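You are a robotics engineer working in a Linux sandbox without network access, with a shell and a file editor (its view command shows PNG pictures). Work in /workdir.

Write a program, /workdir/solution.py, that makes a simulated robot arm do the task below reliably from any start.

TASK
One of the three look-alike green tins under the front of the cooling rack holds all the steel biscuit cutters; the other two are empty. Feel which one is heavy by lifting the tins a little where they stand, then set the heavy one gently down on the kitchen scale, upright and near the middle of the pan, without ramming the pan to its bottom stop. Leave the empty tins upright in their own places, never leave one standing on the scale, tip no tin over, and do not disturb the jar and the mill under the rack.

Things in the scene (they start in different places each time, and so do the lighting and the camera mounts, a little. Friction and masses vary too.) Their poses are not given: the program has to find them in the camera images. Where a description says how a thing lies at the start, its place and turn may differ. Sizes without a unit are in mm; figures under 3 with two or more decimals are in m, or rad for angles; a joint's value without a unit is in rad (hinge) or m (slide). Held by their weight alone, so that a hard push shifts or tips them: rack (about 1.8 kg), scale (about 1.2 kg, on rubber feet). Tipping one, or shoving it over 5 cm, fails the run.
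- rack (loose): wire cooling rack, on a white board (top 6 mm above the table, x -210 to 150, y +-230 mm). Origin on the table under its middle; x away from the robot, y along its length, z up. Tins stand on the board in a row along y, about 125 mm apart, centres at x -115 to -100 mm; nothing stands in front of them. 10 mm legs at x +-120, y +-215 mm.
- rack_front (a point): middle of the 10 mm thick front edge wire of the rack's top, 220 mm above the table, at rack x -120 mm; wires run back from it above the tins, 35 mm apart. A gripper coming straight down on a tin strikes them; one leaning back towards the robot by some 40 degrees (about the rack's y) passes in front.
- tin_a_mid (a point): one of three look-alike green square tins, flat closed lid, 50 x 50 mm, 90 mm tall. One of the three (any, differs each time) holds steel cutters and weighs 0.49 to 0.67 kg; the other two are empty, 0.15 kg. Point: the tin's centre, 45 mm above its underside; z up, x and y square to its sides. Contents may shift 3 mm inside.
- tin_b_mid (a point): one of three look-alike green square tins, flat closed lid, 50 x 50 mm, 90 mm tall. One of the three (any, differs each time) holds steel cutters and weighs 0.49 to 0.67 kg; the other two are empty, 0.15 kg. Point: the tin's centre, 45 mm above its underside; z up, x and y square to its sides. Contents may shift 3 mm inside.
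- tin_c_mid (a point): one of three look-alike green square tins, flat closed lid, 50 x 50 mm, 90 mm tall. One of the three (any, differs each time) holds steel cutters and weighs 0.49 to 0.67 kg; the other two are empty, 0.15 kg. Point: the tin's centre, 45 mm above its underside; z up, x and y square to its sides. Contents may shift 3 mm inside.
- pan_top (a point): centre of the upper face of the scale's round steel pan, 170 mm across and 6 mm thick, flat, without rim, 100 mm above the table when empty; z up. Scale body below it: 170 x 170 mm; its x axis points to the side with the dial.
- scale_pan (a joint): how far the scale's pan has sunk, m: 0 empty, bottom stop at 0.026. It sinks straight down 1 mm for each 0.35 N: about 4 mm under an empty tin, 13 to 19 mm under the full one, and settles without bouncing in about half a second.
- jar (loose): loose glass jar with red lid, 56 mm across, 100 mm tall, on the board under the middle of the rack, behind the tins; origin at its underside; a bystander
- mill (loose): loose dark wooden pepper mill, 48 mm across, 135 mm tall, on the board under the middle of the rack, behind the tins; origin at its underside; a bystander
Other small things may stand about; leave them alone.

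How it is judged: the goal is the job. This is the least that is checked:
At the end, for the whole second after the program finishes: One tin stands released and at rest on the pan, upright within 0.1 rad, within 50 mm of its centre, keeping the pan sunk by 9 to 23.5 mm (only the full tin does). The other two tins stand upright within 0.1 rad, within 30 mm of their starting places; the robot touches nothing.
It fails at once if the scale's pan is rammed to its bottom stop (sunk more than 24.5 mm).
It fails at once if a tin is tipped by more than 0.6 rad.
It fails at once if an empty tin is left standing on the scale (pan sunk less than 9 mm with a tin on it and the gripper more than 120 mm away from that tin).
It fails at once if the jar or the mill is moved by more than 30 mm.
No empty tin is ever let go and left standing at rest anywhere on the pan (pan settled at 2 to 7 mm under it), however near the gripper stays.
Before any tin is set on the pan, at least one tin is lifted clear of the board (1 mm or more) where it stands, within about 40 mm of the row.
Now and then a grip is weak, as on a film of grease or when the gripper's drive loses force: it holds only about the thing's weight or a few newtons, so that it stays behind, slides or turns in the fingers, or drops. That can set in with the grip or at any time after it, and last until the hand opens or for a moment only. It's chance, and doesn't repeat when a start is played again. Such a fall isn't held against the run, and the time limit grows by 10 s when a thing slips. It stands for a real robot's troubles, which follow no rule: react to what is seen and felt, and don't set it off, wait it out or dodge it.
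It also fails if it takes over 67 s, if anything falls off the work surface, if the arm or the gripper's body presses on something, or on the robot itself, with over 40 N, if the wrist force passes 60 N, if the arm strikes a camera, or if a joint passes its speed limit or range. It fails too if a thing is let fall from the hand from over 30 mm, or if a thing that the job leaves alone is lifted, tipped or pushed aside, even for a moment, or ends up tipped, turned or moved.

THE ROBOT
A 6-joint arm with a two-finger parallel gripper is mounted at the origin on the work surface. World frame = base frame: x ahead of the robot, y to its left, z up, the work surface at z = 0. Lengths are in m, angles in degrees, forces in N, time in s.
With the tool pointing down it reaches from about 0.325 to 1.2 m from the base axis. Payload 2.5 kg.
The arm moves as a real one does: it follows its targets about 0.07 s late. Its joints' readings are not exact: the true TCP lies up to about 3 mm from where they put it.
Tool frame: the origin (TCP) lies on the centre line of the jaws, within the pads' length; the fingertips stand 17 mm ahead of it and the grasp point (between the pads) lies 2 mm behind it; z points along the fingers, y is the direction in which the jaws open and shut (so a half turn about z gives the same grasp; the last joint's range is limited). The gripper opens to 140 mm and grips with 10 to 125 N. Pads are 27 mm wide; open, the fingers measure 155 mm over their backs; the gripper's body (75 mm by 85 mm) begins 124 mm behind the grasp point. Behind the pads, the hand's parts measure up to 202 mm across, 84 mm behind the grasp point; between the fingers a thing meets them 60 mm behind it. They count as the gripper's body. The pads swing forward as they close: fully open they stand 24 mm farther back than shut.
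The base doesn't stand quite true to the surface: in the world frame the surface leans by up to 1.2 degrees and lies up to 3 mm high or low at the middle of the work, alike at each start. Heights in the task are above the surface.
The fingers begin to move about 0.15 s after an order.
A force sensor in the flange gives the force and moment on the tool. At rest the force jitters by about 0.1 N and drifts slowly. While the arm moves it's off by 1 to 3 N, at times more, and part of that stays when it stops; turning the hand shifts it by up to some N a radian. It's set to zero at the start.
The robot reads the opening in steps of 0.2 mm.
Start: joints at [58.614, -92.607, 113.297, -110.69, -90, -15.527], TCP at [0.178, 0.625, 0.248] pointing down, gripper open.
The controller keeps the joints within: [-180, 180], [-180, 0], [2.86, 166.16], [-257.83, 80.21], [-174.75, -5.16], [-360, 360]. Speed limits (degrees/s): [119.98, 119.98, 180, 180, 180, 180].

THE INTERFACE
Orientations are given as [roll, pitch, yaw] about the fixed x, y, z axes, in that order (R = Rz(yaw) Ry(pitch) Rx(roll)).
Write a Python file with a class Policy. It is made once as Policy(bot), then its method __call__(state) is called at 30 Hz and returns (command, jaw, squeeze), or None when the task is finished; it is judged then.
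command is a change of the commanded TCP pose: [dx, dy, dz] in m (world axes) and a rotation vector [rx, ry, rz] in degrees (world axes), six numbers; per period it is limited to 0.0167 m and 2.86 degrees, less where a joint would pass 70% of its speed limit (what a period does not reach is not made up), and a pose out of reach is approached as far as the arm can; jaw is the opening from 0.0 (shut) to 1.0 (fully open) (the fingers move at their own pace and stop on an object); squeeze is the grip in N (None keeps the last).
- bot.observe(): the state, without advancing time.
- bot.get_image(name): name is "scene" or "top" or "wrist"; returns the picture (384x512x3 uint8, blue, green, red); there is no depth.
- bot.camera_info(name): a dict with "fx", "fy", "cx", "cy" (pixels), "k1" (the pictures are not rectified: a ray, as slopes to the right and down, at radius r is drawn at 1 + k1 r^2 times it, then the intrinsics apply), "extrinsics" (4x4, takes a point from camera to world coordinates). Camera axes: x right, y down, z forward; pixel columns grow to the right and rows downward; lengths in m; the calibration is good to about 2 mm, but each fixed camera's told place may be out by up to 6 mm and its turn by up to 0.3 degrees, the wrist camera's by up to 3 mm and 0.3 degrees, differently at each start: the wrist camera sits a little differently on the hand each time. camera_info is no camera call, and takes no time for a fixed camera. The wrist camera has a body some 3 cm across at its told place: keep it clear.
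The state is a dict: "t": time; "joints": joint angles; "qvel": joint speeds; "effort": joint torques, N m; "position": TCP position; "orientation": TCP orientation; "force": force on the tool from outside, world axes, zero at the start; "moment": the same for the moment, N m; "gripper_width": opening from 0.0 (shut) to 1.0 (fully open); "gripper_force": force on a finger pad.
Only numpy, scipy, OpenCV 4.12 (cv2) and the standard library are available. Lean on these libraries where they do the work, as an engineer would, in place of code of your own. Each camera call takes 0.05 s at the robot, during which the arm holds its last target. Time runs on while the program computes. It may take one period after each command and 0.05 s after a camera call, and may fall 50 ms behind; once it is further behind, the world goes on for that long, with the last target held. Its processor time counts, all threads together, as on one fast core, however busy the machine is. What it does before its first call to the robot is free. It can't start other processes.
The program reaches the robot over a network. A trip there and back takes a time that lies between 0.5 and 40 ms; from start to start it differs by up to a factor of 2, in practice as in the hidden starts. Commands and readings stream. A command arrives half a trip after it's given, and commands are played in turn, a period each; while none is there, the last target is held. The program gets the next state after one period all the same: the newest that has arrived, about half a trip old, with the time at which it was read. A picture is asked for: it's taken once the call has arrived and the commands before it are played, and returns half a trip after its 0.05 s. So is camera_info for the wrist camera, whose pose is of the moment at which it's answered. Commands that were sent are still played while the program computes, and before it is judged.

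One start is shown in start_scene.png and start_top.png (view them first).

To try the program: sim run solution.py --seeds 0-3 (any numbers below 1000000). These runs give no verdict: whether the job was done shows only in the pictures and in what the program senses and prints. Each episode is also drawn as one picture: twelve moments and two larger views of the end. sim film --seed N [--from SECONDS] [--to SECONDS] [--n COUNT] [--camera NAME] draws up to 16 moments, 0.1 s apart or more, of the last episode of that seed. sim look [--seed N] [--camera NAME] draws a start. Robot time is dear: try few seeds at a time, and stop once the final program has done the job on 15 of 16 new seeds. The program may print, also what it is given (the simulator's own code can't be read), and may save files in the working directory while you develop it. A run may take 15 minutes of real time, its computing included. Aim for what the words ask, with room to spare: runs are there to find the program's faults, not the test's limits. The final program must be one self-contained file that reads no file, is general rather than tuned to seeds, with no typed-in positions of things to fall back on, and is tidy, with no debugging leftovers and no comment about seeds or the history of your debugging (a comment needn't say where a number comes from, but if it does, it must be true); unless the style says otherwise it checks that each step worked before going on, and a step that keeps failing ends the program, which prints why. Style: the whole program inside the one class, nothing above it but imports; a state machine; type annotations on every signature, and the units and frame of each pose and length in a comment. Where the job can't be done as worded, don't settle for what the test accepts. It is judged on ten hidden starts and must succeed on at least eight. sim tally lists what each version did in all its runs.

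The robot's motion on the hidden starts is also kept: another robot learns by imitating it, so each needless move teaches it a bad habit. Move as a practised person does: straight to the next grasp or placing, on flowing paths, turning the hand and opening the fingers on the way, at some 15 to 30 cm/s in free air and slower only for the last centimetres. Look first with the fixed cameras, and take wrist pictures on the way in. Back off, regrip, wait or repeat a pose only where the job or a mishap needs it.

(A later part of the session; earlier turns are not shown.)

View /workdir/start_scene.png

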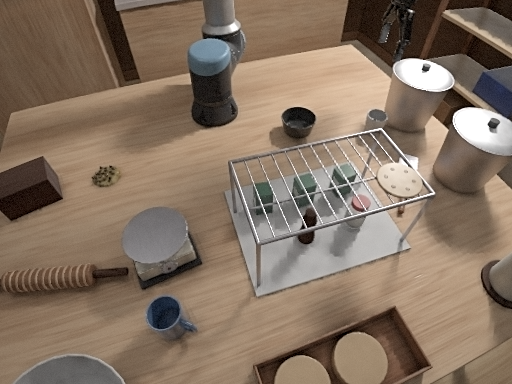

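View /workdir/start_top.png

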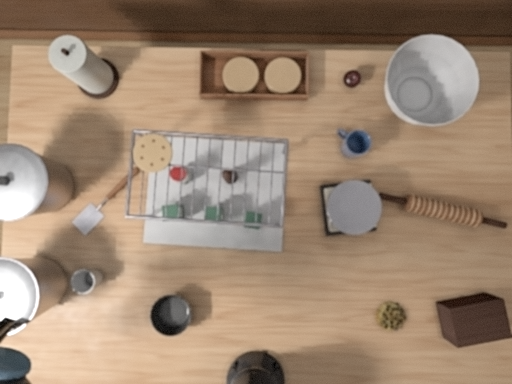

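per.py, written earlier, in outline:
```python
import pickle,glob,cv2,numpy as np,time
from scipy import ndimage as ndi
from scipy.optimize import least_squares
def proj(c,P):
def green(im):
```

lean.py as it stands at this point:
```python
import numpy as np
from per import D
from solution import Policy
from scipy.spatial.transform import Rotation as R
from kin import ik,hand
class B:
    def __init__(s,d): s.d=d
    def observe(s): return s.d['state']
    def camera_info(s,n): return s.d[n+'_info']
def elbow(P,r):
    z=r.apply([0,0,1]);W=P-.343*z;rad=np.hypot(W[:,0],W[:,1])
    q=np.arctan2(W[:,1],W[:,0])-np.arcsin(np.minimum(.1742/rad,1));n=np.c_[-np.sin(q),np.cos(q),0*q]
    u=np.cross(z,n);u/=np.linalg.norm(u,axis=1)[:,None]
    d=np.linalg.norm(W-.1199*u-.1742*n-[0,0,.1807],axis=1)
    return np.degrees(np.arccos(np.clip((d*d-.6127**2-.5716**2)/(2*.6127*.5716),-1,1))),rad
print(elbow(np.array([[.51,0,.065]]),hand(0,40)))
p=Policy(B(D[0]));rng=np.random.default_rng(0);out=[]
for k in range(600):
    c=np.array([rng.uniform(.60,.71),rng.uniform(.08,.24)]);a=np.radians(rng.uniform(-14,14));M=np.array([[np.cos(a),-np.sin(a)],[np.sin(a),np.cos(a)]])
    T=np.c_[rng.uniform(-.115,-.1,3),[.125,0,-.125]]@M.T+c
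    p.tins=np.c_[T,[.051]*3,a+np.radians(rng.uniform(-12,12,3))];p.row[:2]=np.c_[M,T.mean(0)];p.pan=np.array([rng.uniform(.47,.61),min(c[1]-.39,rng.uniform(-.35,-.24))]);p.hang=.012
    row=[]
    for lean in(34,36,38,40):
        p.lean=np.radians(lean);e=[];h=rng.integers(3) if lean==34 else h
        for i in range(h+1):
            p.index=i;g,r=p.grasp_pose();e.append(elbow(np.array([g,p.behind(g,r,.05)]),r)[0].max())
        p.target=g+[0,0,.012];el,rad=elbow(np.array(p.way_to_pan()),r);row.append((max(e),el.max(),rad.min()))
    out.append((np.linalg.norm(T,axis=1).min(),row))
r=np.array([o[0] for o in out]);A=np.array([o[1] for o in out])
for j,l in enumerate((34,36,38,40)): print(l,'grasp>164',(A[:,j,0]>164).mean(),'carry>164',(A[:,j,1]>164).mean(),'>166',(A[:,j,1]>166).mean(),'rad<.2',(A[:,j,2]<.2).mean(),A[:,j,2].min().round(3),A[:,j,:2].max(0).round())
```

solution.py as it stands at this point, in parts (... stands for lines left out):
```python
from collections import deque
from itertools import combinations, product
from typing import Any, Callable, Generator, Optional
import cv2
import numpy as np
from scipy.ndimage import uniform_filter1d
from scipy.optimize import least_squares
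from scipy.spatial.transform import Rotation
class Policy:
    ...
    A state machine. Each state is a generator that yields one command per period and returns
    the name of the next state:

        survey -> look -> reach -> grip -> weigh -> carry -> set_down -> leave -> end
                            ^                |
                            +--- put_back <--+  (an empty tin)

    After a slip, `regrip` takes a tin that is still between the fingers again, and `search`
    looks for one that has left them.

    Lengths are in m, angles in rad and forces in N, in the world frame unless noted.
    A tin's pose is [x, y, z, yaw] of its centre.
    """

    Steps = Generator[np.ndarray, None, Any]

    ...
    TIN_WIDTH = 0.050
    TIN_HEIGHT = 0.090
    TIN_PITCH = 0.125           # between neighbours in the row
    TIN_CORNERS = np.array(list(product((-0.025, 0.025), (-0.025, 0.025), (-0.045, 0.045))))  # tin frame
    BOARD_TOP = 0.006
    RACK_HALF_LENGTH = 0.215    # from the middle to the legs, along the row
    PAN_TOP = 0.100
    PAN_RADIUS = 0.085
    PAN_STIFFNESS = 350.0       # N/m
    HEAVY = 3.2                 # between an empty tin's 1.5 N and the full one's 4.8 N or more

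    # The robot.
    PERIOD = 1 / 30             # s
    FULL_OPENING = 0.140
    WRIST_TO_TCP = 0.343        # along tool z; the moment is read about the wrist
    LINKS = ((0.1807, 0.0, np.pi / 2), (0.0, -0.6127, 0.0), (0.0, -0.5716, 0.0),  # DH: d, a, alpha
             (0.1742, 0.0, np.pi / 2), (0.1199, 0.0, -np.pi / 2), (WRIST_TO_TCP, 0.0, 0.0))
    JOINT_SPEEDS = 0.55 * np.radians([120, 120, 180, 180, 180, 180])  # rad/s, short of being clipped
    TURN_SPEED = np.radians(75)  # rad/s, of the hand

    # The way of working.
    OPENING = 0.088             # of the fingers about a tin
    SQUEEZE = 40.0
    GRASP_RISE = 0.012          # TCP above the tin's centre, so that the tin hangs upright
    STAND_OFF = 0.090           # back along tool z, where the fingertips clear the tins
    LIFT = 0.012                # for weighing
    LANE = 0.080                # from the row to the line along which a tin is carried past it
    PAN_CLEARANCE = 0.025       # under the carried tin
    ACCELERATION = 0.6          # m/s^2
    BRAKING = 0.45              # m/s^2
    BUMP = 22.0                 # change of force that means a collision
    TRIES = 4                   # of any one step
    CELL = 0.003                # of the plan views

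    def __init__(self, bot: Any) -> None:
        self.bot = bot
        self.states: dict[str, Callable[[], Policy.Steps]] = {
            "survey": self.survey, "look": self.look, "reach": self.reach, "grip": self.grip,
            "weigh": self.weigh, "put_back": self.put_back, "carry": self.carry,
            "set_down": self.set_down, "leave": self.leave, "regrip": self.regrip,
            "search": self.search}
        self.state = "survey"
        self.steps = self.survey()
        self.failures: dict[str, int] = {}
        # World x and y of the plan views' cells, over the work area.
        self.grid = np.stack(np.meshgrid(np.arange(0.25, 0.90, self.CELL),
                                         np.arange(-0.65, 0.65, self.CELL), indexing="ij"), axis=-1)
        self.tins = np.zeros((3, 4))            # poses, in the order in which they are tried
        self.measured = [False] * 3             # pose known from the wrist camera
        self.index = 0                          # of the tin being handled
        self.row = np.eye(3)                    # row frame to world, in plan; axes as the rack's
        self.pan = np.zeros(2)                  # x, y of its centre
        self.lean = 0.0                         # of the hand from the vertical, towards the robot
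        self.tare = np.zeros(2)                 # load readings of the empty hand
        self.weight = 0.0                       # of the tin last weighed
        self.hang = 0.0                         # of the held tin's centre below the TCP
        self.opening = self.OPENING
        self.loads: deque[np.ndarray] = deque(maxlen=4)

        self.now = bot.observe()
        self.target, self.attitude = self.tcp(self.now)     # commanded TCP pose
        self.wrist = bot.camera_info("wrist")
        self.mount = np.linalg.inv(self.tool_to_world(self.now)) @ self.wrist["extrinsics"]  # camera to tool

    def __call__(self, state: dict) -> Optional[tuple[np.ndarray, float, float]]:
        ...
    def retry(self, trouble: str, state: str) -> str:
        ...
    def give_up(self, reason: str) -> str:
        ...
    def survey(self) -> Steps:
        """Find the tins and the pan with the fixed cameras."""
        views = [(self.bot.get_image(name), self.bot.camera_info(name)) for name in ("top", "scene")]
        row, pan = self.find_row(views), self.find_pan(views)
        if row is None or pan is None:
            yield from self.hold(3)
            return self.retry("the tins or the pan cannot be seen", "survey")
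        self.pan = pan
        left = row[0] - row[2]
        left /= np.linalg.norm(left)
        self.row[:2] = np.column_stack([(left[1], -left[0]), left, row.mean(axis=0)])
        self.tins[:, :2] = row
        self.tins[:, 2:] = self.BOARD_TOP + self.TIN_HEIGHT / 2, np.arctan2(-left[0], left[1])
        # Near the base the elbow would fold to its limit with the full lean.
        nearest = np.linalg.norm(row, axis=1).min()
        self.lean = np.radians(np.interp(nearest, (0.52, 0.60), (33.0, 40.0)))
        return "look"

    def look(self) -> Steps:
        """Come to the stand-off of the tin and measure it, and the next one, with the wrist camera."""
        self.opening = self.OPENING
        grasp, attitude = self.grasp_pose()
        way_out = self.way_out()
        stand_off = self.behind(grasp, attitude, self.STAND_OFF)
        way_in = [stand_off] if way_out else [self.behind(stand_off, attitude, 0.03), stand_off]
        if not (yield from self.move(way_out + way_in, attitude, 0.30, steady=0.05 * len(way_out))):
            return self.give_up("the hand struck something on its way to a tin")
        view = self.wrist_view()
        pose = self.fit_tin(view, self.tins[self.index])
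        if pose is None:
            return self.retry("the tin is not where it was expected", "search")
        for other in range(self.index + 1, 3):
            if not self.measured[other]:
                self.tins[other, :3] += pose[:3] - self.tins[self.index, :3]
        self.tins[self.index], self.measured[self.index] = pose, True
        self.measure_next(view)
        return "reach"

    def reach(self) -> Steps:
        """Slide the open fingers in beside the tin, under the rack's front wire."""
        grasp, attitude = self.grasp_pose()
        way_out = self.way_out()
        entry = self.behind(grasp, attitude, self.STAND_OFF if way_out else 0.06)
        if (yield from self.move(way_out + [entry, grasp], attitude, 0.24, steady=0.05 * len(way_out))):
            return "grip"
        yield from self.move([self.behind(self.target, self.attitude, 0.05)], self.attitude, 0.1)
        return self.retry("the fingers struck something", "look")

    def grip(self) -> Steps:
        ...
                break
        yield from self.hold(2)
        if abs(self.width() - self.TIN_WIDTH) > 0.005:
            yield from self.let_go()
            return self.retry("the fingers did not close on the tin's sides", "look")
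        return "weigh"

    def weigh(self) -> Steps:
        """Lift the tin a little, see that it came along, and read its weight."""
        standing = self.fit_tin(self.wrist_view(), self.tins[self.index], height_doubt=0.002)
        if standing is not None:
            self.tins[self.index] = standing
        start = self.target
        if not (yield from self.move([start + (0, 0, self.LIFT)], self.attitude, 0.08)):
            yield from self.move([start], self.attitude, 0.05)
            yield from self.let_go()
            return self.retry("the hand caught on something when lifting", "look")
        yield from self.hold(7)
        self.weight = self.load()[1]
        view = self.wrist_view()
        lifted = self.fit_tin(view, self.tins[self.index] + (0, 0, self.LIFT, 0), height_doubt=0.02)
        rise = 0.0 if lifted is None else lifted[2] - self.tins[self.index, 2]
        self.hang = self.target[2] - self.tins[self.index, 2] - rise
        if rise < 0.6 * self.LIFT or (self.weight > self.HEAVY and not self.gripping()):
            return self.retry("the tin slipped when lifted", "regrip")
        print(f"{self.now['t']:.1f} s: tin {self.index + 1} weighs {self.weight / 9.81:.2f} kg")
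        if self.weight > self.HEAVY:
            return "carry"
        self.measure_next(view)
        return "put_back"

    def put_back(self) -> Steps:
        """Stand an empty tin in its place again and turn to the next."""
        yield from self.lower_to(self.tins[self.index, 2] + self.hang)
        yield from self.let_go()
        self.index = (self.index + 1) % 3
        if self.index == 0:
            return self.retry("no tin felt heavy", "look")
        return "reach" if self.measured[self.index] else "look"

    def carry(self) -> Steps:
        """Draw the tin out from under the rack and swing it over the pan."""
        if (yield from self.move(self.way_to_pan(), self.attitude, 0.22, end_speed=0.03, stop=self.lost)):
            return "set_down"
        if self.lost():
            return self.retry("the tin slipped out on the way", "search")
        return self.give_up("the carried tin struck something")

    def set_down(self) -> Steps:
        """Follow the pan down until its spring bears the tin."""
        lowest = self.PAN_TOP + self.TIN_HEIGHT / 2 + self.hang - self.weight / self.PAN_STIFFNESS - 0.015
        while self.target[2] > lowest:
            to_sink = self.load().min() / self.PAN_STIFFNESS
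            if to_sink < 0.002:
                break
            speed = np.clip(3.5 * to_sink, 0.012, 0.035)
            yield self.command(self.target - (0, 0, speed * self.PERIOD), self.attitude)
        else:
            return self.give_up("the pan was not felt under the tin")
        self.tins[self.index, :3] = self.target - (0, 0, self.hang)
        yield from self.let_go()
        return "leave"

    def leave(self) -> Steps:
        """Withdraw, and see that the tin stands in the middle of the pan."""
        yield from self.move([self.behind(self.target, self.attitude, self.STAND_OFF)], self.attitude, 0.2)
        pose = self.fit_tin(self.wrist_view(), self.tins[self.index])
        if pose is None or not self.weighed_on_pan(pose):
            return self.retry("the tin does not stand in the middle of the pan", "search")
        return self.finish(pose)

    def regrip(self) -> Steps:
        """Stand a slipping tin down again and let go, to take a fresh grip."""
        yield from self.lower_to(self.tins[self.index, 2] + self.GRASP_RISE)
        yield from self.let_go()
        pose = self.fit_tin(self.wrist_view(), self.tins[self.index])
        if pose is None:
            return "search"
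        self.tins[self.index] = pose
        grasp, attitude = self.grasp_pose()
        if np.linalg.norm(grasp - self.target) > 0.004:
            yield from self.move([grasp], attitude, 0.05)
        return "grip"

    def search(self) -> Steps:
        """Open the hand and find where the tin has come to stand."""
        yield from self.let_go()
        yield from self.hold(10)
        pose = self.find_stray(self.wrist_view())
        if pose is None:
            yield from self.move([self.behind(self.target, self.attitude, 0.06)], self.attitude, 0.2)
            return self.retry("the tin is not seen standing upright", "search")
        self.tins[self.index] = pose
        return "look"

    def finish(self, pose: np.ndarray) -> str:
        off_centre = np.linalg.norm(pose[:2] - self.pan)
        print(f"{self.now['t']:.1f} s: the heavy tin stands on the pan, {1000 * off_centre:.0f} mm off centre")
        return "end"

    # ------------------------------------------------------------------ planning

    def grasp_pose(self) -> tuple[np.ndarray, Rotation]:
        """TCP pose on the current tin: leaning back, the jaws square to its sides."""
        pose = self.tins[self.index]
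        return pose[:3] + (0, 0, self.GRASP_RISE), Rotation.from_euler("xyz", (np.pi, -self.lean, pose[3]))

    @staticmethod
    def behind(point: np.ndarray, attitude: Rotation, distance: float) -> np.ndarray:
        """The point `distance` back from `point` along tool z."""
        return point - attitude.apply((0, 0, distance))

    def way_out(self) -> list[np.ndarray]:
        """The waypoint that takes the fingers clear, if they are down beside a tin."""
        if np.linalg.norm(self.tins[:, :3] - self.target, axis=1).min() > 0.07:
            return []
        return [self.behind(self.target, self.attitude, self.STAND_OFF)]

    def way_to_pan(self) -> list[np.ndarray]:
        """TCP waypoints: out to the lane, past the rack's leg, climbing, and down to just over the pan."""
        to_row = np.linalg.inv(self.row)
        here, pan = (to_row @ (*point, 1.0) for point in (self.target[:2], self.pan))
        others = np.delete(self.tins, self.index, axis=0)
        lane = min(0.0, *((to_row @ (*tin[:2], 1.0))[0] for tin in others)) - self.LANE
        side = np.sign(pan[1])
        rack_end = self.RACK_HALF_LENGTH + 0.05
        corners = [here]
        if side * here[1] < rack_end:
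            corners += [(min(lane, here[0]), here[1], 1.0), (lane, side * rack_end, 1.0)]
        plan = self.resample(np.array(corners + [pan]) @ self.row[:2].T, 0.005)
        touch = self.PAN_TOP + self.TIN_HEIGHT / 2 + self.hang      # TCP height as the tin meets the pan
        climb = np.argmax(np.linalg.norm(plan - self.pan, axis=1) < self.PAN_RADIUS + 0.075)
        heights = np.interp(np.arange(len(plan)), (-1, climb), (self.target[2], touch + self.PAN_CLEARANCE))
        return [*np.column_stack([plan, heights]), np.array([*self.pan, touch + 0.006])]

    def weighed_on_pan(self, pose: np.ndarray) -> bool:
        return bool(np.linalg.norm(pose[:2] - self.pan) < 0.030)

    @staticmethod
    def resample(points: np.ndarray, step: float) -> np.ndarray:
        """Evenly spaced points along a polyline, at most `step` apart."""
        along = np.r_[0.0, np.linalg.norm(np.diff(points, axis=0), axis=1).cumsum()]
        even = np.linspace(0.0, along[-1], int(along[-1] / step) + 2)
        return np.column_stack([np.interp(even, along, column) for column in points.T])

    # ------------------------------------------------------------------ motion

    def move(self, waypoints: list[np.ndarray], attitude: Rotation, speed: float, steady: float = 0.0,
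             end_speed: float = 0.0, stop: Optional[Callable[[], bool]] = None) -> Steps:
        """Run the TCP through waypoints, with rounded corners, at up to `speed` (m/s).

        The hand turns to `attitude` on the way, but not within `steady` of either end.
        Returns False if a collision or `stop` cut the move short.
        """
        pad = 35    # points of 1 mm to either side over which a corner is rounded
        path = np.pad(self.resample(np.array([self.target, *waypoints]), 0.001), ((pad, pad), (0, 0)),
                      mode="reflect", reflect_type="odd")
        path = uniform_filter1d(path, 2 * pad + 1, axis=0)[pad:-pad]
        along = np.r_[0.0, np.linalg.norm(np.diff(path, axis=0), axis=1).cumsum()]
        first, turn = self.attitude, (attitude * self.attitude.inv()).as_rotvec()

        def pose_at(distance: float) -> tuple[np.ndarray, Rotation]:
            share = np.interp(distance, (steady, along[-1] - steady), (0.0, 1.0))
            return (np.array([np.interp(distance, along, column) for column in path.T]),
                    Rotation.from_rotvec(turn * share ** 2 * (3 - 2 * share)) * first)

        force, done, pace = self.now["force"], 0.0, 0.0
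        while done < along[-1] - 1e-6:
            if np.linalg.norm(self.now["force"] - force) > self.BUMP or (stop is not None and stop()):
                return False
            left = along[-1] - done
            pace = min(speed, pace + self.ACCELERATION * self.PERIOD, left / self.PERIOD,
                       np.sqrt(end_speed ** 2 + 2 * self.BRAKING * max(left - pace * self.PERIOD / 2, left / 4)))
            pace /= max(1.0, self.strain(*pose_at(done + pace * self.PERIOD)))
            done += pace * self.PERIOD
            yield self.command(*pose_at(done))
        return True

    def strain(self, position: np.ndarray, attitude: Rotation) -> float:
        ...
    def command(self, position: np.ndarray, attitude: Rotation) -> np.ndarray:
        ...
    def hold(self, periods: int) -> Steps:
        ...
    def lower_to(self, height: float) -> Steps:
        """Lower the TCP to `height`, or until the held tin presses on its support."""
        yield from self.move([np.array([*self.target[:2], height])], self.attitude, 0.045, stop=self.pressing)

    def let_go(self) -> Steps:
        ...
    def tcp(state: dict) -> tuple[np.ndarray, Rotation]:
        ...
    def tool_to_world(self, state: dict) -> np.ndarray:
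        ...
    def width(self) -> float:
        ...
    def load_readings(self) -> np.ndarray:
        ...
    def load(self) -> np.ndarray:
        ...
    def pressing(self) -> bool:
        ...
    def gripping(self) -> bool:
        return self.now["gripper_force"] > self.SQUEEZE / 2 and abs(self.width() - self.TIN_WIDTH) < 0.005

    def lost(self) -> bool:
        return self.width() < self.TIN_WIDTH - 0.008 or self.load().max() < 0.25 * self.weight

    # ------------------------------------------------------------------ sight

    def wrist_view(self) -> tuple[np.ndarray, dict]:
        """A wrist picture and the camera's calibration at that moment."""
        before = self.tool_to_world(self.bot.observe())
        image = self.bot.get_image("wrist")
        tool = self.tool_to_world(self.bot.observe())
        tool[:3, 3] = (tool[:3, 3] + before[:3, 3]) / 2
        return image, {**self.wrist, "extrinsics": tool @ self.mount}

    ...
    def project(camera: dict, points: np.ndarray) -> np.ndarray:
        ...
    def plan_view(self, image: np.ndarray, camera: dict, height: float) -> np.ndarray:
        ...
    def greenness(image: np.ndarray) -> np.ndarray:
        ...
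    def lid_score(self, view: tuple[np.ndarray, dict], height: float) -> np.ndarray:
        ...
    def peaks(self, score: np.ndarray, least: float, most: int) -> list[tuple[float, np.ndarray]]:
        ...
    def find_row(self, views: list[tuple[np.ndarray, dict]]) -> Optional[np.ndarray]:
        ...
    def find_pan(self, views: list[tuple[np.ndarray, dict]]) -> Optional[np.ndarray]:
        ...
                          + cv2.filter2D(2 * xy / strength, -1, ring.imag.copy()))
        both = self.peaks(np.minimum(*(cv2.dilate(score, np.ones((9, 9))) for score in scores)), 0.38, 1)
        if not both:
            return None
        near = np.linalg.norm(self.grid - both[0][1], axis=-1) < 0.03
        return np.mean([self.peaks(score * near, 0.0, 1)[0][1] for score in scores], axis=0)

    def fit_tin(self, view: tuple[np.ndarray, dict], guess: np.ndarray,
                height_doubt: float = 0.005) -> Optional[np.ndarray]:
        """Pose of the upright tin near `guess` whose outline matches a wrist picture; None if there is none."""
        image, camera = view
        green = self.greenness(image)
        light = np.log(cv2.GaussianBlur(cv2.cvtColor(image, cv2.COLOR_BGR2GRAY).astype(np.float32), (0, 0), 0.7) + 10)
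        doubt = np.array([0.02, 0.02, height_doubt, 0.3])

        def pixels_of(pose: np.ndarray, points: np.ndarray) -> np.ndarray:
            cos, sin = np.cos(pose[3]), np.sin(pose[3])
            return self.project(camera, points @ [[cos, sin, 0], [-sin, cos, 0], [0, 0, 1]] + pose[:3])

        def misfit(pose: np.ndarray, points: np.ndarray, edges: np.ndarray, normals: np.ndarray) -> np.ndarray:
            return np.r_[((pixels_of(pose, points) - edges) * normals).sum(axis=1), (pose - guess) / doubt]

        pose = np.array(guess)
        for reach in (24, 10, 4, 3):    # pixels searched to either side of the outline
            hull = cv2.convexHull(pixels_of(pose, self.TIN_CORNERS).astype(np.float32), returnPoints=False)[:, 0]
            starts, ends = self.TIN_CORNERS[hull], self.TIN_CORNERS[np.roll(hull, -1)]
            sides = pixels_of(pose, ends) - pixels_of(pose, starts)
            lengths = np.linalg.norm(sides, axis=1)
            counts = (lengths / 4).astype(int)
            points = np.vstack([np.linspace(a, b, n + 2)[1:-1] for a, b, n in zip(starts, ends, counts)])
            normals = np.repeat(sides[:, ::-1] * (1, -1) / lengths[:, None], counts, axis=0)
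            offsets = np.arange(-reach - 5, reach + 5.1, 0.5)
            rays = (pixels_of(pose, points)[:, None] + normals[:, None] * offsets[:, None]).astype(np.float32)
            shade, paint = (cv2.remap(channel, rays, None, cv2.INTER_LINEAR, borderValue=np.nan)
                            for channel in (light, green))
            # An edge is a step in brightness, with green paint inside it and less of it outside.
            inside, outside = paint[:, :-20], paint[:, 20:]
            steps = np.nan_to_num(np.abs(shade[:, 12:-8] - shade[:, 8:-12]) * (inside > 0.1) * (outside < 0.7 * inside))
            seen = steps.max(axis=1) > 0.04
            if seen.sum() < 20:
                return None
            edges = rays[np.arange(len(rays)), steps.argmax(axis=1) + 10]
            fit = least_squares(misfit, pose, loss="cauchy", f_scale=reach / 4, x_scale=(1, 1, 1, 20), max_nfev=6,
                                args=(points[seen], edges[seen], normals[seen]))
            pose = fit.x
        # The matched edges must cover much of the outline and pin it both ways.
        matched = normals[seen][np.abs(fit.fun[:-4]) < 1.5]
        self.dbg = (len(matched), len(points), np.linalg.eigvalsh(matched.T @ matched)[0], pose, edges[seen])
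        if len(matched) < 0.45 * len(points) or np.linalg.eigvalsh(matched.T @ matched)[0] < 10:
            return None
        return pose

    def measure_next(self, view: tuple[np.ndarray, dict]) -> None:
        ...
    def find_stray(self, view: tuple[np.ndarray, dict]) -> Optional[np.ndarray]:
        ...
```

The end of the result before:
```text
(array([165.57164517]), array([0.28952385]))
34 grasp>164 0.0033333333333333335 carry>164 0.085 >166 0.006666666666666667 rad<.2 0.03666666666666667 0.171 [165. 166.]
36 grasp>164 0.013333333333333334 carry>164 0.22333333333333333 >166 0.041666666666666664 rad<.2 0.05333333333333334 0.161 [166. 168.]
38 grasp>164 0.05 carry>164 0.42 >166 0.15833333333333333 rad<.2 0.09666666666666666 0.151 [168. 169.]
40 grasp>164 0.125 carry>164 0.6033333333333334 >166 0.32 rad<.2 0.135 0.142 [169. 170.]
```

```bash
cd /workdir; cat > lean2.py <<'E'
exec(open('lean.py').read().split('print(elbow')[0])
def elbow(P,r):
    z=r.apply([0,0,1])*np.ones((len(P),1));W=P-.343*z;rad=np.hypot(W[:,0],W[:,1])
    q=np.arctan2(W[:,1],W[:,0])-np.arcsin(np.minimum(.1742/rad,1));n=np.c_[-np.sin(q),np.cos(q),0*q]
    u=np.cross(z,n);u/=np.linalg.norm(u,axis=1)[:,None]
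    d=np.linalg.norm(W-.1199*u-.1742*n-[0,0,.1807],axis=1)
    return np.degrees(np.arccos(np.clip((d*d-.6127**2-.5716**2)/(2*.6127*.5716),-1,1))),rad
p=Policy(B(D[0]))
for rise,head,lane in((0,-90,.08),(.075,-90,.08),(.075,-90,.072),(.075,15,.075),(.075,30,.075)):
  rng=np.random.default_rng(0);out=[];p.LANE=lane
  for k in range(600):
    c=np.array([rng.uniform(.60,.71),rng.uniform(.08,.24)]);a=np.radians(rng.uniform(-14,14));M=np.array([[np.cos(a),-np.sin(a)],[np.sin(a),np.cos(a)]])
    T=np.c_[rng.uniform(-.115,-.1,3),[.125,0,-.125]]@M.T+c
    p.tins=np.c_[T,[.051]*3,a+np.radians(rng.uniform(-12,12,3))];p.row[:2]=np.c_[M,T.mean(0)];p.pan=np.array([rng.uniform(.47,.61),min(c[1]-.39,rng.uniform(-.35,-.24))]);p.hang=.012
    row=[];p.index=rng.integers(3)
    for lean in(34,36,38):
        p.lean=np.radians(lean);g,r=p.grasp_pose()
        p.target=g+[0,0,.012];W=np.array(p.way_to_pan());W[:-1,2]=np.maximum(W[:-1,2],np.interp(np.arange(len(W)-1),(0,16,40),(.075,.075+rise,.075+rise*1.4)))
        y0=np.degrees(p.tins[p.index,3]);s=np.linspace(0,1,len(W));yy=y0+max(0,head-y0)*s*s*(3-2*s)
        el,rad=elbow(W,R.from_euler('xyz',np.c_[180+0*s,-lean+0*s,yy],degrees=True));row.append((0,el.max(),rad.min()))
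    out.append(row)
  A=np.array(out);print(rise,head,lane)
  for j,l in enumerate((34,36,38)): print('  ',l,'carry>164',(A[:,j,1]>164).mean().round(3),'>166',(A[:,j,1]>166).mean().round(3),'rad<.19',(A[:,j,2]<.19).mean().round(3),A[:,j,2].min().round(3),A[:,j,1].max(0).round())
E
python3 lean2.py
```

```text
0 -90 0.08
   34 carry>164 0.085 >166 0.007 rad<.19 0.017 0.171 166.0
   36 carry>164 0.223 >166 0.042 rad<.19 0.033 0.161 168.0
   38 carry>164 0.42 >166 0.158 rad<.19 0.053 0.151 169.0
0.075 -90 0.08
   34 carry>164 0.002 >166 0.0 rad<.19 0.017 0.171 164.0
   36 carry>164 0.013 >166 0.0 rad<.19 0.033 0.161 166.0
   38 carry>164 0.047 >166 0.005 rad<.19 0.053 0.151 167.0
0.075 -90 0.072
   34 carry>164 0.002 >166 0.0 rad<.19 0.007 0.179 164.0
   36 carry>164 0.013 >166 0.0 rad<.19 0.023 0.169 166.0
   38 carry>164 0.047 >166 0.005 rad<.19 0.037 0.159 167.0
0.075 15 0.075
   34 carry>164 0.002 >166 0.0 rad<.19 0.012 0.17 164.0
   36 carry>164 0.013 >166 0.0 rad<.19 0.022 0.16 166.0
   38 carry>164 0.047 >166 0.005 rad<.19 0.042 0.151 167.0
0.075 30 0.075
   34 carry>164 0.002 >166 0.0 rad<.19 0.005 0.168 164.0
   36 carry>164 0.013 >166 0.0 rad<.19 0.018 0.158 166.0
   38 carry>164 0.047 >166 0.005 rad<.19 0.03 0.149 167.0
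```

```bash
cd /workdir; cat > edit.py <<'E'
import re
s=open('solution.py').read()
def between(a,b,new):
    global s
    i=s.index(a);j=s.index(b,i) if b else len(s);s=s[:i]+new+s[j:]
def rep(a,b):
    global s
    assert s.count(a)==1,a
    s=s.replace(a,b)
rep('''    After a slip, `regrip` takes a tin that is still between the fingers again, and `search`
    looks for one that has left them.
''','''    After a slip, `regrip` takes a tin afresh where it stands, `rescue` stands down one that is
    sliding on the way, and `search` finds one that has left the fingers.
''')
rep('''    HEAVY = 3.2                 # between an empty tin's 1.5 N and the full one's 4.8 N or more
''','''    EMPTY_WEIGHTS = (1.0, 2.1)  # readings that an empty tin (1.5 N) can give
    LEAST_FULL_WEIGHT = 4.2     # the full tin weighs 4.8 N or more
''')
rep("SQUEEZE = 40.0","SQUEEZE = 30.0")
rep("    LANE = 0.080   ","    LANE = 0.078   ")
rep('''"regrip": self.regrip,
            "search"''','''"regrip": self.regrip,
            "rescue": self.rescue, "search"''')
rep('''        self.row = np.eye(3)                    # row frame to world, in plan; axes as the rack's
''','''        self.row_centre = np.zeros(2)           # x, y; the origin of the row frame
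        self.row_axes = np.eye(2)               # rows: its x (into the rack) and y (along the row)
''')
rep('''        self.lean = 0.0                         # of the hand from the vertical, towards the robot
''','''        self.lean = 0.0                         # of the hand from the vertical, under the rack
''')
between("        self.pan = pan\n","    def grip(",'''        self.pan = pan
        left = (row[0] - row[2]) / np.linalg.norm(row[0] - row[2])
        self.row_centre, self.row_axes = row.mean(axis=0), np.array([(left[1], -left[0]), left])
        self.tins[:, :2] = row
        self.tins[:, 2:] = self.BOARD_TOP + self.TIN_HEIGHT / 2, self.row_yaw()
        # A rack close to the base allows less lean: the wrist must keep 0.21 m from the base axis.
        lane = self.from_row(np.linspace((-self.LANE, -self.RACK_HALF_LENGTH), (-self.LANE, self.TIN_PITCH), 12))
        room = np.linalg.norm(lane, axis=1).min() - 0.21
        self.lean = np.arcsin(np.clip(room / self.WRIST_TO_TCP, *np.sin(np.radians([33, 38]))))
        return "look"

    def look(self) -> Steps:
        """Come to the stand-off of the tin and measure it, and the next one, with the wrist camera."""
        self.opening = self.OPENING
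        grasp, attitude = self.grasp_pose()
        way = self.way_out()
        steady = (0.05 * len(way), 0.0)
        if np.linalg.norm(grasp - self.target) > 0.3:
            way.append(self.behind(grasp, attitude, self.STAND_OFF + 0.03))
        if not (yield from self.move([*way, self.behind(grasp, attitude, self.STAND_OFF)], attitude, 0.30, steady)):
            return self.give_up("the hand was stopped on its way to a tin")
        view = self.wrist_view()
        pose = self.fit_any_yaw(view, self.tins[self.index])
        if pose is None:
            return self.retry("no upright tin is seen where one was expected", "search")
        self.tins[self.index], self.measured[self.index] = pose, True
        self.measure_next(view)
        return "reach"

    def reach(self) -> Steps:
        """Slide the open fingers in beside the tin, under the rack's front wire."""
        grasp, attitude = self.grasp_pose()
        way = self.way_out()
        steady = (0.05 * len(way), 0.045)
        way.append(self.behind(grasp, attitude, self.STAND_OFF if way else 0.06))
        if (yield from self.move([*way, grasp], attitude, 0.24, steady)):
            return "grip"
        yield from self.move([self.behind(self.target, self.attitude, 0.04)], self.attitude, 0.1, guarded=False)
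        return self.retry("the fingers struck something", "look")

''')
between("    def weigh(","    @staticmethod\n    def behind",'''    def weigh(self) -> Steps:
        """Lift the tin a little, see that it came along, and read its weight."""
        tin = self.tins[self.index]
        standing = self.fit_tin(self.wrist_view(), tin, (0.004, 0.004, 0.001, 0.1), 0.4)
        if standing is not None:
            tin[:] = standing
        start = self.target
        self.hang = start[2] - tin[2]
        lift = self.LIFT + self.on_pan(tin) * self.weight / self.PAN_STIFFNESS
        if not (yield from self.move([start + (0, 0, lift)], self.attitude, 0.08)):
            yield from self.move([start], self.attitude, 0.05, guarded=False)
            yield from self.let_go()
            return self.retry("the hand caught on something when lifting", "look")
        yield from self.hold(7)
        weight = self.load()[1]
        view = self.wrist_view()
        lifted = self.fit_tin(view, tin + (0, 0, lift / 2, 0), (0.002, 0.001, 0.02, 0.05), 0.4)
        slid = 0.0 if lifted is None else tin[2] + lift - lifted[2]
        if slid > 0.004:
            self.hang += min(slid, lift)
        elif weight > self.LEAST_FULL_WEIGHT and self.gripping():
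            print(f"{self.now['t']:.1f} s: tin {self.index + 1} is full, {weight / 9.81:.2f} kg")
            self.weight = weight
            return "carry"
        elif self.EMPTY_WEIGHTS[0] < weight < self.EMPTY_WEIGHTS[1]:
            print(f"{self.now['t']:.1f} s: tin {self.index + 1} is empty, {weight / 9.81:.2f} kg")
            self.measure_next(view)
            return "put_back"
        return self.retry(f"tin {self.index + 1} slipped when lifted", "regrip")

    def put_back(self) -> Steps:
        """Stand an empty tin in its place again and turn to the next."""
        yield from self.lower_to(self.tins[self.index, 2] + self.hang)
        yield from self.let_go()
        self.index = (self.index + 1) % 3
        if self.index == 0:
            return self.retry("no tin felt heavy", "look")
        return "reach" if self.measured[self.index] else "look"

    def carry(self) -> Steps:
        """Draw the tin out from under the rack and swing it over the pan."""
        if (yield from self.move(self.way_to_pan(), self.attitude, 0.22, end_speed=0.035, stop=self.slipping)):
            return "set_down"
        if np.linalg.norm(self.target[:2] - self.pan) < self.PAN_TOLERANCE:
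            return "set_down"
        return self.retry("the tin slipped or was knocked on the way", "rescue")

    def set_down(self) -> Steps:
        """Follow the pan down until its spring bears the tin."""
        lowest = self.rest_height(self.pan) + self.hang - 0.015
        while self.target[2] > lowest:
            to_sink = self.load().min() / self.PAN_STIFFNESS
            if to_sink < 0.003:
                yield from self.let_go()
                return "leave"
            speed = np.clip(4.0 * to_sink, 0.015, 0.035)
            yield self.command(self.target - (0, 0, speed * self.PERIOD), self.attitude)
        return self.give_up("the pan was not felt under the tin")

    def leave(self) -> Steps:
        """Withdraw, and see that the tin stands in the middle of the pan."""
        tin = self.tins[self.index]
        tin[:3] = *self.target[:2], self.rest_height(self.pan)
        yield from self.move([self.behind(self.target, self.attitude, self.STAND_OFF)], self.attitude, 0.2)
        pose = self.fit_any_yaw(self.wrist_view(), tin)
        off_centre = np.inf if pose is None else np.linalg.norm(pose[:2] - self.pan)
        if off_centre > self.PAN_TOLERANCE:
            return self.retry("the tin is not seen upright in the middle of the pan", "search")
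        print(f"{self.now['t']:.1f} s: the full tin stands on the pan, {1000 * off_centre:.0f} mm off centre")
        return "end"

    def regrip(self) -> Steps:
        """Stand a tin that slipped in weighing down again, and line up for a fresh grip."""
        yield from self.lower_to(self.tins[self.index, 2] + self.hang)
        yield from self.let_go()
        yield from self.hold(4)
        pose = self.fit_tin(self.wrist_view(), self.tins[self.index], (0.01, 0.01, 0.001, 0.2), 0.5)
        if pose is None:
            return "look"
        self.tins[self.index] = pose
        yield from self.move([self.grasp_pose()[0]], self.grasp_pose()[1], 0.06)
        return "grip"

    def rescue(self) -> Steps:
        """Stand a tin that slipped on the way on the nearest safe support, if it is still in the hand."""
        yield from self.hold(4)
        if abs(self.width() - self.TIN_WIDTH) > 0.005 or self.load()[1] < 0.15 * self.weight:
            return "search"
        expected = np.r_[self.target - (0, 0, self.hang + 0.010), self.tins[self.index, 3]]
        held = self.fit_tin(self.wrist_view(), expected, (0.006, 0.002, 0.03, 0.05), 0.4)
        self.hang = max(self.hang, self.target[2] - (expected if held is None else held)[2])
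        from_pan = self.target[:2] - self.pan
        place = self.target[:2]
        if np.linalg.norm(from_pan) < self.SCALE_REACH:
            touch = self.PAN_TOP + self.TIN_HEIGHT / 2 + self.hang
            if self.target[2] > touch + 0.005 or self.on_pan(self.target):
                over = max(self.target[2], touch + 0.010)
                yield from self.move([np.r_[self.target[:2], over], np.r_[self.pan, over]], self.attitude, 0.15)
                return "set_down"
            place = self.pan + from_pan / np.linalg.norm(from_pan) * self.SCALE_REACH
        height = self.rest_height(place) + self.hang
        if self.target[2] > height + 0.012:
            yield from self.move([np.r_[place, self.target[2]], np.r_[place, height + 0.012]], self.attitude, 0.15,
                                 end_speed=0.03, stop=self.pressing)
        yield from self.lower_to(height)
        return "search"

    def search(self) -> Steps:
        """Open the hand and find, with all three cameras, where the tin has come to stand."""
        yield from self.let_go()
        yield from self.hold(8)
        self.target, self.attitude = self.tcp(self.now)
        place = self.find_stray([*self.fixed_views(), self.wrist_view()])
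        if place is None:
            yield from self.move([self.behind(self.target, self.attitude, 0.04)], self.attitude, 0.15)
            return self.retry("the tin cannot be found", "search")
        self.tins[self.index, :3] = *place, self.rest_height(place)
        if self.weight and np.linalg.norm(place - self.pan) < self.PAN_TOLERANCE - 0.010:
            return "leave"
        return "look"

    # ------------------------------------------------------------------ planning

    def to_row(self, points: np.ndarray) -> np.ndarray:
        """World x, y to the row frame."""
        return (points[..., :2] - self.row_centre) @ self.row_axes.T

    def from_row(self, points: np.ndarray) -> np.ndarray:
        """Row frame to world x, y."""
        return points @ self.row_axes + self.row_centre

    def row_yaw(self) -> float:
        return np.arctan2(self.row_axes[0, 1], self.row_axes[0, 0])

    def under_rack(self, point: np.ndarray) -> bool:
        """Whether the rack's top is in the way of a steep hand at this point."""
        depth, along = self.to_row(point)
        return bool(depth > -0.05 and abs(along) < self.RACK_HALF_LENGTH + 0.08)

    def on_pan(self, point: np.ndarray) -> bool:
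        return bool(np.linalg.norm(point[:2] - self.pan) < self.PAN_RADIUS)

    def rest_height(self, point: np.ndarray) -> float:
        """Height of the centre of the handled tin, were it to stand at this point."""
        if self.on_pan(point):
            return self.PAN_TOP - self.weight / self.PAN_STIFFNESS + self.TIN_HEIGHT / 2
        on_board = abs(self.to_row(point)[1]) < self.RACK_HALF_LENGTH + 0.03
        return self.BOARD_TOP * on_board + self.TIN_HEIGHT / 2

    def grasp_pose(self) -> tuple[np.ndarray, Rotation]:
        """TCP pose on the current tin: leaning back, the jaws square to its sides."""
        pose = self.tins[self.index]
        lean = self.lean if self.under_rack(pose) else self.OPEN_LEAN
        return pose[:3] + (0, 0, self.GRASP_RISE), Rotation.from_euler("xyz", (np.pi, -lean, pose[3]))

''')
rep('''    STAND_OFF = 0.090 ''','''    OPEN_LEAN = np.radians(28)  # of the hand from the vertical, for a tin clear of the rack
    STAND_OFF = 0.090 ''')
rep('''    ACCELERATION = 0.6 ''','''    PAN_TOLERANCE = 0.035       # of the tin from the pan's centre
    SCALE_REACH = 0.160         # from the pan's centre to where a low tin is clear of the scale
    ACCELERATION = 0.6 ''')
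between("    def way_out(","    @staticmethod\n    def resample",'''    def way_out(self) -> list[np.ndarray]:
        """The TCP waypoint that takes the fingers clear, if they are down beside a tin."""
        near = np.linalg.norm(self.tins[:, :2] - self.target[:2], axis=1) < 0.12
        rise = self.tins[near, 2].max(initial=-1.0) + self.TIN_HEIGHT / 2 + 0.038 - self.target[2]
        if rise < 0.02:
            return []
        if self.under_rack(self.target):
            return [self.behind(self.target, self.attitude, rise / np.cos(self.lean))]
        return [self.target + (0, 0, rise)]

    def way_to_pan(self) -> list[np.ndarray]:
        """TCP waypoints: out to the lane, past the rack's leg, and down to just over the pan."""
        here, pan = self.to_row(self.target), self.to_row(self.pan)
        lane = min(0.0, *self.to_row(np.delete(self.tins, self.index, axis=0))[:, 0]) - self.LANE
        side, rack_end = np.sign(pan[1]), self.RACK_HALF_LENGTH + 0.05
        corners = [here]
        if side * here[1] < rack_end:
            corners += [(min(lane, here[0]), here[1]), (lane, side * rack_end)]
        plan = self.resample(self.from_row(np.array([*corners, pan])), 0.005)
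        touch = self.PAN_TOP + self.TIN_HEIGHT / 2 + self.hang      # TCP height as the tin meets the pan
        top = max(touch + self.PAN_CLEARANCE, self.target[2])
        # Climbing early unfolds the elbow; the climb must be over before the scale is reached.
        at_scale = np.argmax(np.linalg.norm(plan - self.pan, axis=1) < self.SCALE_REACH)
        heights = np.interp(np.arange(len(plan)), (-1, min(at_scale, 24)), (self.target[2], top))
        return [*np.column_stack([plan, heights]), np.r_[self.pan, touch + 0.006]]

''')
between("    def move(","        pad = 35",'''    def move(self, waypoints: list[np.ndarray], attitude: Rotation, speed: float,
             steady: tuple[float, float] = (0.0, 0.0), end_speed: float = 0.0,
             stop: Optional[Callable[[], bool]] = None, guarded: bool = True) -> Steps:
        """Run the TCP through waypoints, with rounded corners, at up to `speed` (m/s).

        The hand turns to `attitude` on the way, but not over the first and last lengths in `steady`.
        Returns False if a collision, a stall or `stop` cut the move short.
        """
''')
rep('''
        def pose_at(''','''        turning = min(steady[0], 0.4 * along[-1]), max(along[-1] - steady[1], 0.5 * along[-1])

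        def pose_at(''')
rep("(steady, along[-1] - steady)","turning")
between("        force, done, pace","            left =",'''        force, deadline, done, pace = self.now["force"], self.now["t"] + 10.0, 0.0, 0.0
        while done < along[-1] - 1e-6:
            bumped = guarded and np.linalg.norm(self.now["force"] - force) > self.BUMP
            if bumped or self.now["t"] > deadline or (stop is not None and stop()):
                return False
''')
rep('''            pace /= max(1.0, self.strain(*pose_at(done + pace * self.PERIOD)))
''','''            while (strain := self.strain(*pose_at(done + pace * self.PERIOD))) > 1.0:
                pace *= 0.98 / strain
''')
rep('''        yield from self.move([np.array([*self.target[:2], height])], self.attitude, 0.045, stop=self.pressing)
''','''        yield from self.move([np.r_[self.target[:2], height]], self.attitude, 0.035, stop=self.pressing)
''')
between("    def lost(","    def wrist_view",'''    def slipping(self) -> bool:
        return not self.gripping() or self.load()[1] < 0.55 * self.weight

    # ------------------------------------------------------------------ sight

    def fixed_views(self) -> list[tuple[np.ndarray, dict]]:
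        return [(self.bot.get_image(name), self.bot.camera_info(name)) for name in ("top", "scene")]

''')
rep('''        views = [(self.bot.get_image(name), self.bot.camera_info(name)) for name in ("top", "scene")]
        row,''','''        views = self.fixed_views()
        row,''')
between("    def fit_tin(",None,'''    def find_stray(self, views: list[tuple[np.ndarray, dict]]) -> Optional[np.ndarray]:
        """x, y of the green thing, other than the two tins left standing, that at least two cameras see."""
        low, high = (np.median([self.lid_score(view, height) for view in views], axis=0)
                     for height in (self.TIN_HEIGHT - 0.01, self.rest_height(self.pan) + self.TIN_HEIGHT / 2 - 0.01))
        score = np.where(np.linalg.norm(self.grid - self.pan, axis=-1) < self.PAN_RADIUS, high, low)
        for other in np.delete(self.tins, self.index, axis=0):
            score[np.linalg.norm(self.grid - other[:2], axis=-1) < 0.055] = 0.0
        found = self.peaks(score, 0.08, 1)
        return found[0][1] if found else None

    def fit_tin(self, view: tuple[np.ndarray, dict], guess: np.ndarray, doubt: tuple[float, ...],
                least_share: float) -> Optional[np.ndarray]:
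        """Pose of the upright tin whose edges match a wrist picture, near `guess` give or take `doubt`.

        None if less than `least_share` of the lid's rim is matched.
        """
        image, camera = view
        green = self.greenness(image)
        grey = cv2.cvtColor(image, cv2.COLOR_BGR2GRAY).astype(np.float32)
        light = np.log(cv2.GaussianBlur(grey, (0, 0), 0.7) + 10)
        lid = np.flatnonzero(self.TIN_CORNERS[:, 2] > 0)

        def pixels_of(pose: np.ndarray, points: np.ndarray) -> np.ndarray:
            cos, sin = np.cos(pose[3]), np.sin(pose[3])
            return self.project(camera, points @ [[cos, sin, 0], [-sin, cos, 0], [0, 0, 1]] + pose[:3])

        def sides_of(corners: np.ndarray, pixels: np.ndarray) -> set[tuple[int, int]]:
            hull = corners[cv2.convexHull(pixels[corners].astype(np.float32), returnPoints=False)[:, 0]]
            return set(zip(hull, np.roll(hull, -1)))

        def misfit(pose: np.ndarray, points: np.ndarray, edges: np.ndarray, normals: np.ndarray,
                   scale: float) -> np.ndarray:
            gaps = ((pixels_of(pose, points) - edges) * normals).sum(axis=1)
            return np.r_[scale * np.arcsinh(gaps / scale), 2 * (pose - guess) / doubt]

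        pose = np.array(guess)
        for reach in (int(min(8 + 800 * doubt[0], 24)), 8, 4, 3):   # pixels searched to either side of an edge
            corners = pixels_of(pose, self.TIN_CORNERS)
            outline, rim = sides_of(np.arange(8), corners), sides_of(lid, corners)
            sides = sorted(outline | rim)
            spans = np.array([corners[b] - corners[a] for a, b in sides])
            lengths = np.linalg.norm(spans, axis=1)
            counts = (lengths / 4).astype(int)
            points = np.vstack([np.linspace(self.TIN_CORNERS[a], self.TIN_CORNERS[b], count + 2)[1:-1]
                                for (a, b), count in zip(sides, counts)])
            normals = np.repeat(spans[:, ::-1] * (1, -1) / lengths[:, None], counts, axis=0)
            outer, on_rim = (np.repeat([side in kind for side in sides], counts) for kind in (outline, rim))
            offsets = np.arange(-reach - 5, reach + 5.1, 0.5)
            rays = (pixels_of(pose, points)[:, None] + normals[:, None] * offsets[:, None]).astype(np.float32)
            shade, paint = (cv2.remap(channel, rays, None, cv2.INTER_LINEAR, borderValue=np.nan)
                            for channel in (light, green))
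            # An edge is a step in brightness with green paint inside it, and less outside if on the outline.
            inside, outside = paint[:, :-20], paint[:, 20:]
            painted = (inside > 0.1) & ((outside < 0.7 * inside) | ~outer[:, None])
            steps = np.nan_to_num(np.abs(shade[:, 12:-8] - shade[:, 8:-12]) * painted)
            seen = (steps.max(axis=1) > 0.04) & (outer | (reach <= 8))
            if seen.sum() < 15:
                return None
            edges = rays[np.arange(len(rays)), steps.argmax(axis=1) + 10]
            fit = least_squares(misfit, pose, x_scale=(1, 1, 1, 20), max_nfev=8,
                                args=(points[seen], edges[seen], normals[seen], reach / 6))
            pose = fit.x
        matched = np.flatnonzero(seen)[np.abs(fit.fun[:-4]) < 0.9]
        pinned = np.linalg.eigvalsh(normals[matched].T @ normals[matched])[0] > 10      # in both directions
        self.dbg = (round(100 * on_rim[matched].sum() / on_rim.sum()), len(matched), np.linalg.eigvalsh(normals[matched].T @ normals[matched])[0], pose, edges[seen])
        return pose if pinned and on_rim[matched].sum() >= least_share * on_rim.sum() else None

    def fit_any_yaw(self, view: tuple[np.ndarray, dict], guess: np.ndarray) -> Optional[np.ndarray]:
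        """Pose of an upright tin in full view, roughly at `guess`, with the yaw closest to the row's."""
        for turn in (0.0, 0.5, -0.5):
            pose = self.fit_tin(view, guess + (0, 0, 0, turn), (0.03, 0.03, 0.006, 0.5), 0.62)
            if pose is not None and abs(pose[2] - guess[2]) < 0.015:
                pose[3] = self.row_yaw() + (pose[3] - self.row_yaw() + np.pi / 4) % (np.pi / 2) - np.pi / 4
                return pose
        return None

    def measure_next(self, view: tuple[np.ndarray, dict]) -> None:
        """Measure the next tin of the row, if the wrist picture shows enough of it."""
        following = self.index + 1
        if following < 3 and not self.measured[following]:
            self.tins[following, 2] = self.tins[self.index, 2]
            pose = self.fit_tin(view, self.tins[following], (0.03, 0.03, 0.001, 0.5), 0.55)
            if pose is not None:
                self.tins[following], self.measured[following] = pose, True
''')
open('solution.py','w').write(s)
E
python3 edit.py; cat > refit.py <<'E'
from per import *
import sys
from solution import Policy
np.set_printoptions(suppress=True)
class B:
    def __init__(s,d): s.d=d
    def observe(s): return s.d['state']
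    def camera_info(s,n): return s.d[n+'_info']
p=Policy(B(D[0]));U=[1e3,1e3,1e3,57.3]
def f(v,g,d,l):
    p.dbg=None;r=p.fit_tin(v,g,d,l);return r,(r is not None,p.dbg and (p.dbg[0],p.dbg[1],round(p.dbg[2]),(p.dbg[3]*U).round(1).tolist()))
L,P,F,pan,tins=pickle.load(open('data/run_001.pkl','rb'))
T=[np.array([.475,.265,.051,.178]),np.array([.499,.133,.051,.178])]
T[0],m=f(P[0][2],T[0],(.03,.03,.006,.5),.62);print(m);T[1],m=f(P[0][2],T[1],(.03,.03,.001,.5),.55);print(m)
for k,a,b in((0,1,2),(0,4,5),(1,6,7),(1,9,10)):
    r,m=f(P[a][2],T[k],(.004,.004,.001,.1),.4);print(a,m);r=T[k] if r is None else r
    print(b,f(P[b][2],r+[0,0,.006,0],(.002,.001,.02,.05),.4)[1])
    print('  stay',f(P[a][2],r+[0,0,.006,0],(.002,.001,.02,.05),.4)[1])
L,P,F,pan,tins=pickle.load(open('data/run_000.pkl','rb'))
for k,a,b in((2,1,2),(4,3,4)):
    r,m=f(P[a][2],F[k][2],(.004,.004,.001,.1),.4);print(a,m)
    print(b,f(P[b][2],r+[0,0,.006,0],(.002,.001,.02,.05),.4)[1])
    print('  stay',f(P[a][2],r+[0,0,.006,0],(.002,.001,.02,.05),.4)[1])
rng=np.random.default_rng(0)
for i,t in((0,F[0][5]),(5,F[-1][5]),(0,F[1][5])):
    E=[]
    for k in range(60):
        r=p.fit_any_yaw(P[i][2],t+rng.uniform(-1,1,4)*[.015,.015,.006,.3]);E.append(np.full(4,np.nan) if r is None else (r-t)*U)
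    print(np.isnan(E).mean(),np.nanmax(np.abs(E),0).round(1),np.nanstd(E,0).round(1))
E
python3 refit.py
```

```text
(True, (92, 61, 28, [482.7, 256.2, 52.5, 5.7]))
(True, (82, 73, 32, [507.7, 128.0, 51.3, 22.8]))
1 (True, (48, 48, 15, [477.0, 256.5, 52.8, 5.8]))
2 (True, (50, 50, 21, [481.1, 256.7, 68.2, 6.7]))
  stay (True, (43, 43, 12, [475.8, 256.2, 55.1, 5.9]))
4 (True, (95, 91, 41, [481.6, 255.7, 52.9, 3.5]))
5 (True, (79, 77, 38, [481.1, 255.5, 65.0, 3.6]))
  stay (True, (92, 89, 41, [481.5, 255.6, 53.2, 3.4]))
6 (False, (31, 51, 24, [514.4, 132.4, 51.6, 24.2]))
7 (True, (44, 44, 19, [507.1, 128.5, 67.0, 22.3]))
  stay (True, (58, 57, 24, [507.4, 128.7, 54.4, 22.8]))
9 (False, (39, 40, 15, [506.7, 129.9, 51.4, 21.1]))
10 (True, (49, 51, 15, [506.5, 129.0, 65.7, 21.2]))
  stay (True, (43, 46, 20, [506.9, 128.6, 56.5, 21.1]))
1 (True, (92, 104, 42, [617.6, 222.4, 55.1, -8.2]))
2 (True, (92, 96, 42, [617.4, 222.4, 66.3, -8.3]))
  stay (True, (94, 98, 44, [617.7, 222.4, 54.8, -8.2]))
3 (True, (93, 109, 43, [604.3, 98.7, 53.7, -0.3]))
4 (True, (93, 101, 44, [603.8, 98.8, 64.2, -0.3]))
  stay (True, (96, 113, 46, [604.3, 98.7, 53.5, -0.2]))
0.0 [0.9 0.  1.3 0.3] [0.2 0.  0.4 0.1]
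0.0 [1.6 0.4 2.7 0.4] [0.7 0.1 1.2 0.1]
0.0 [0.6 0.6 1.1 0.3] [0.2 0.2 0.4 0.1]
```

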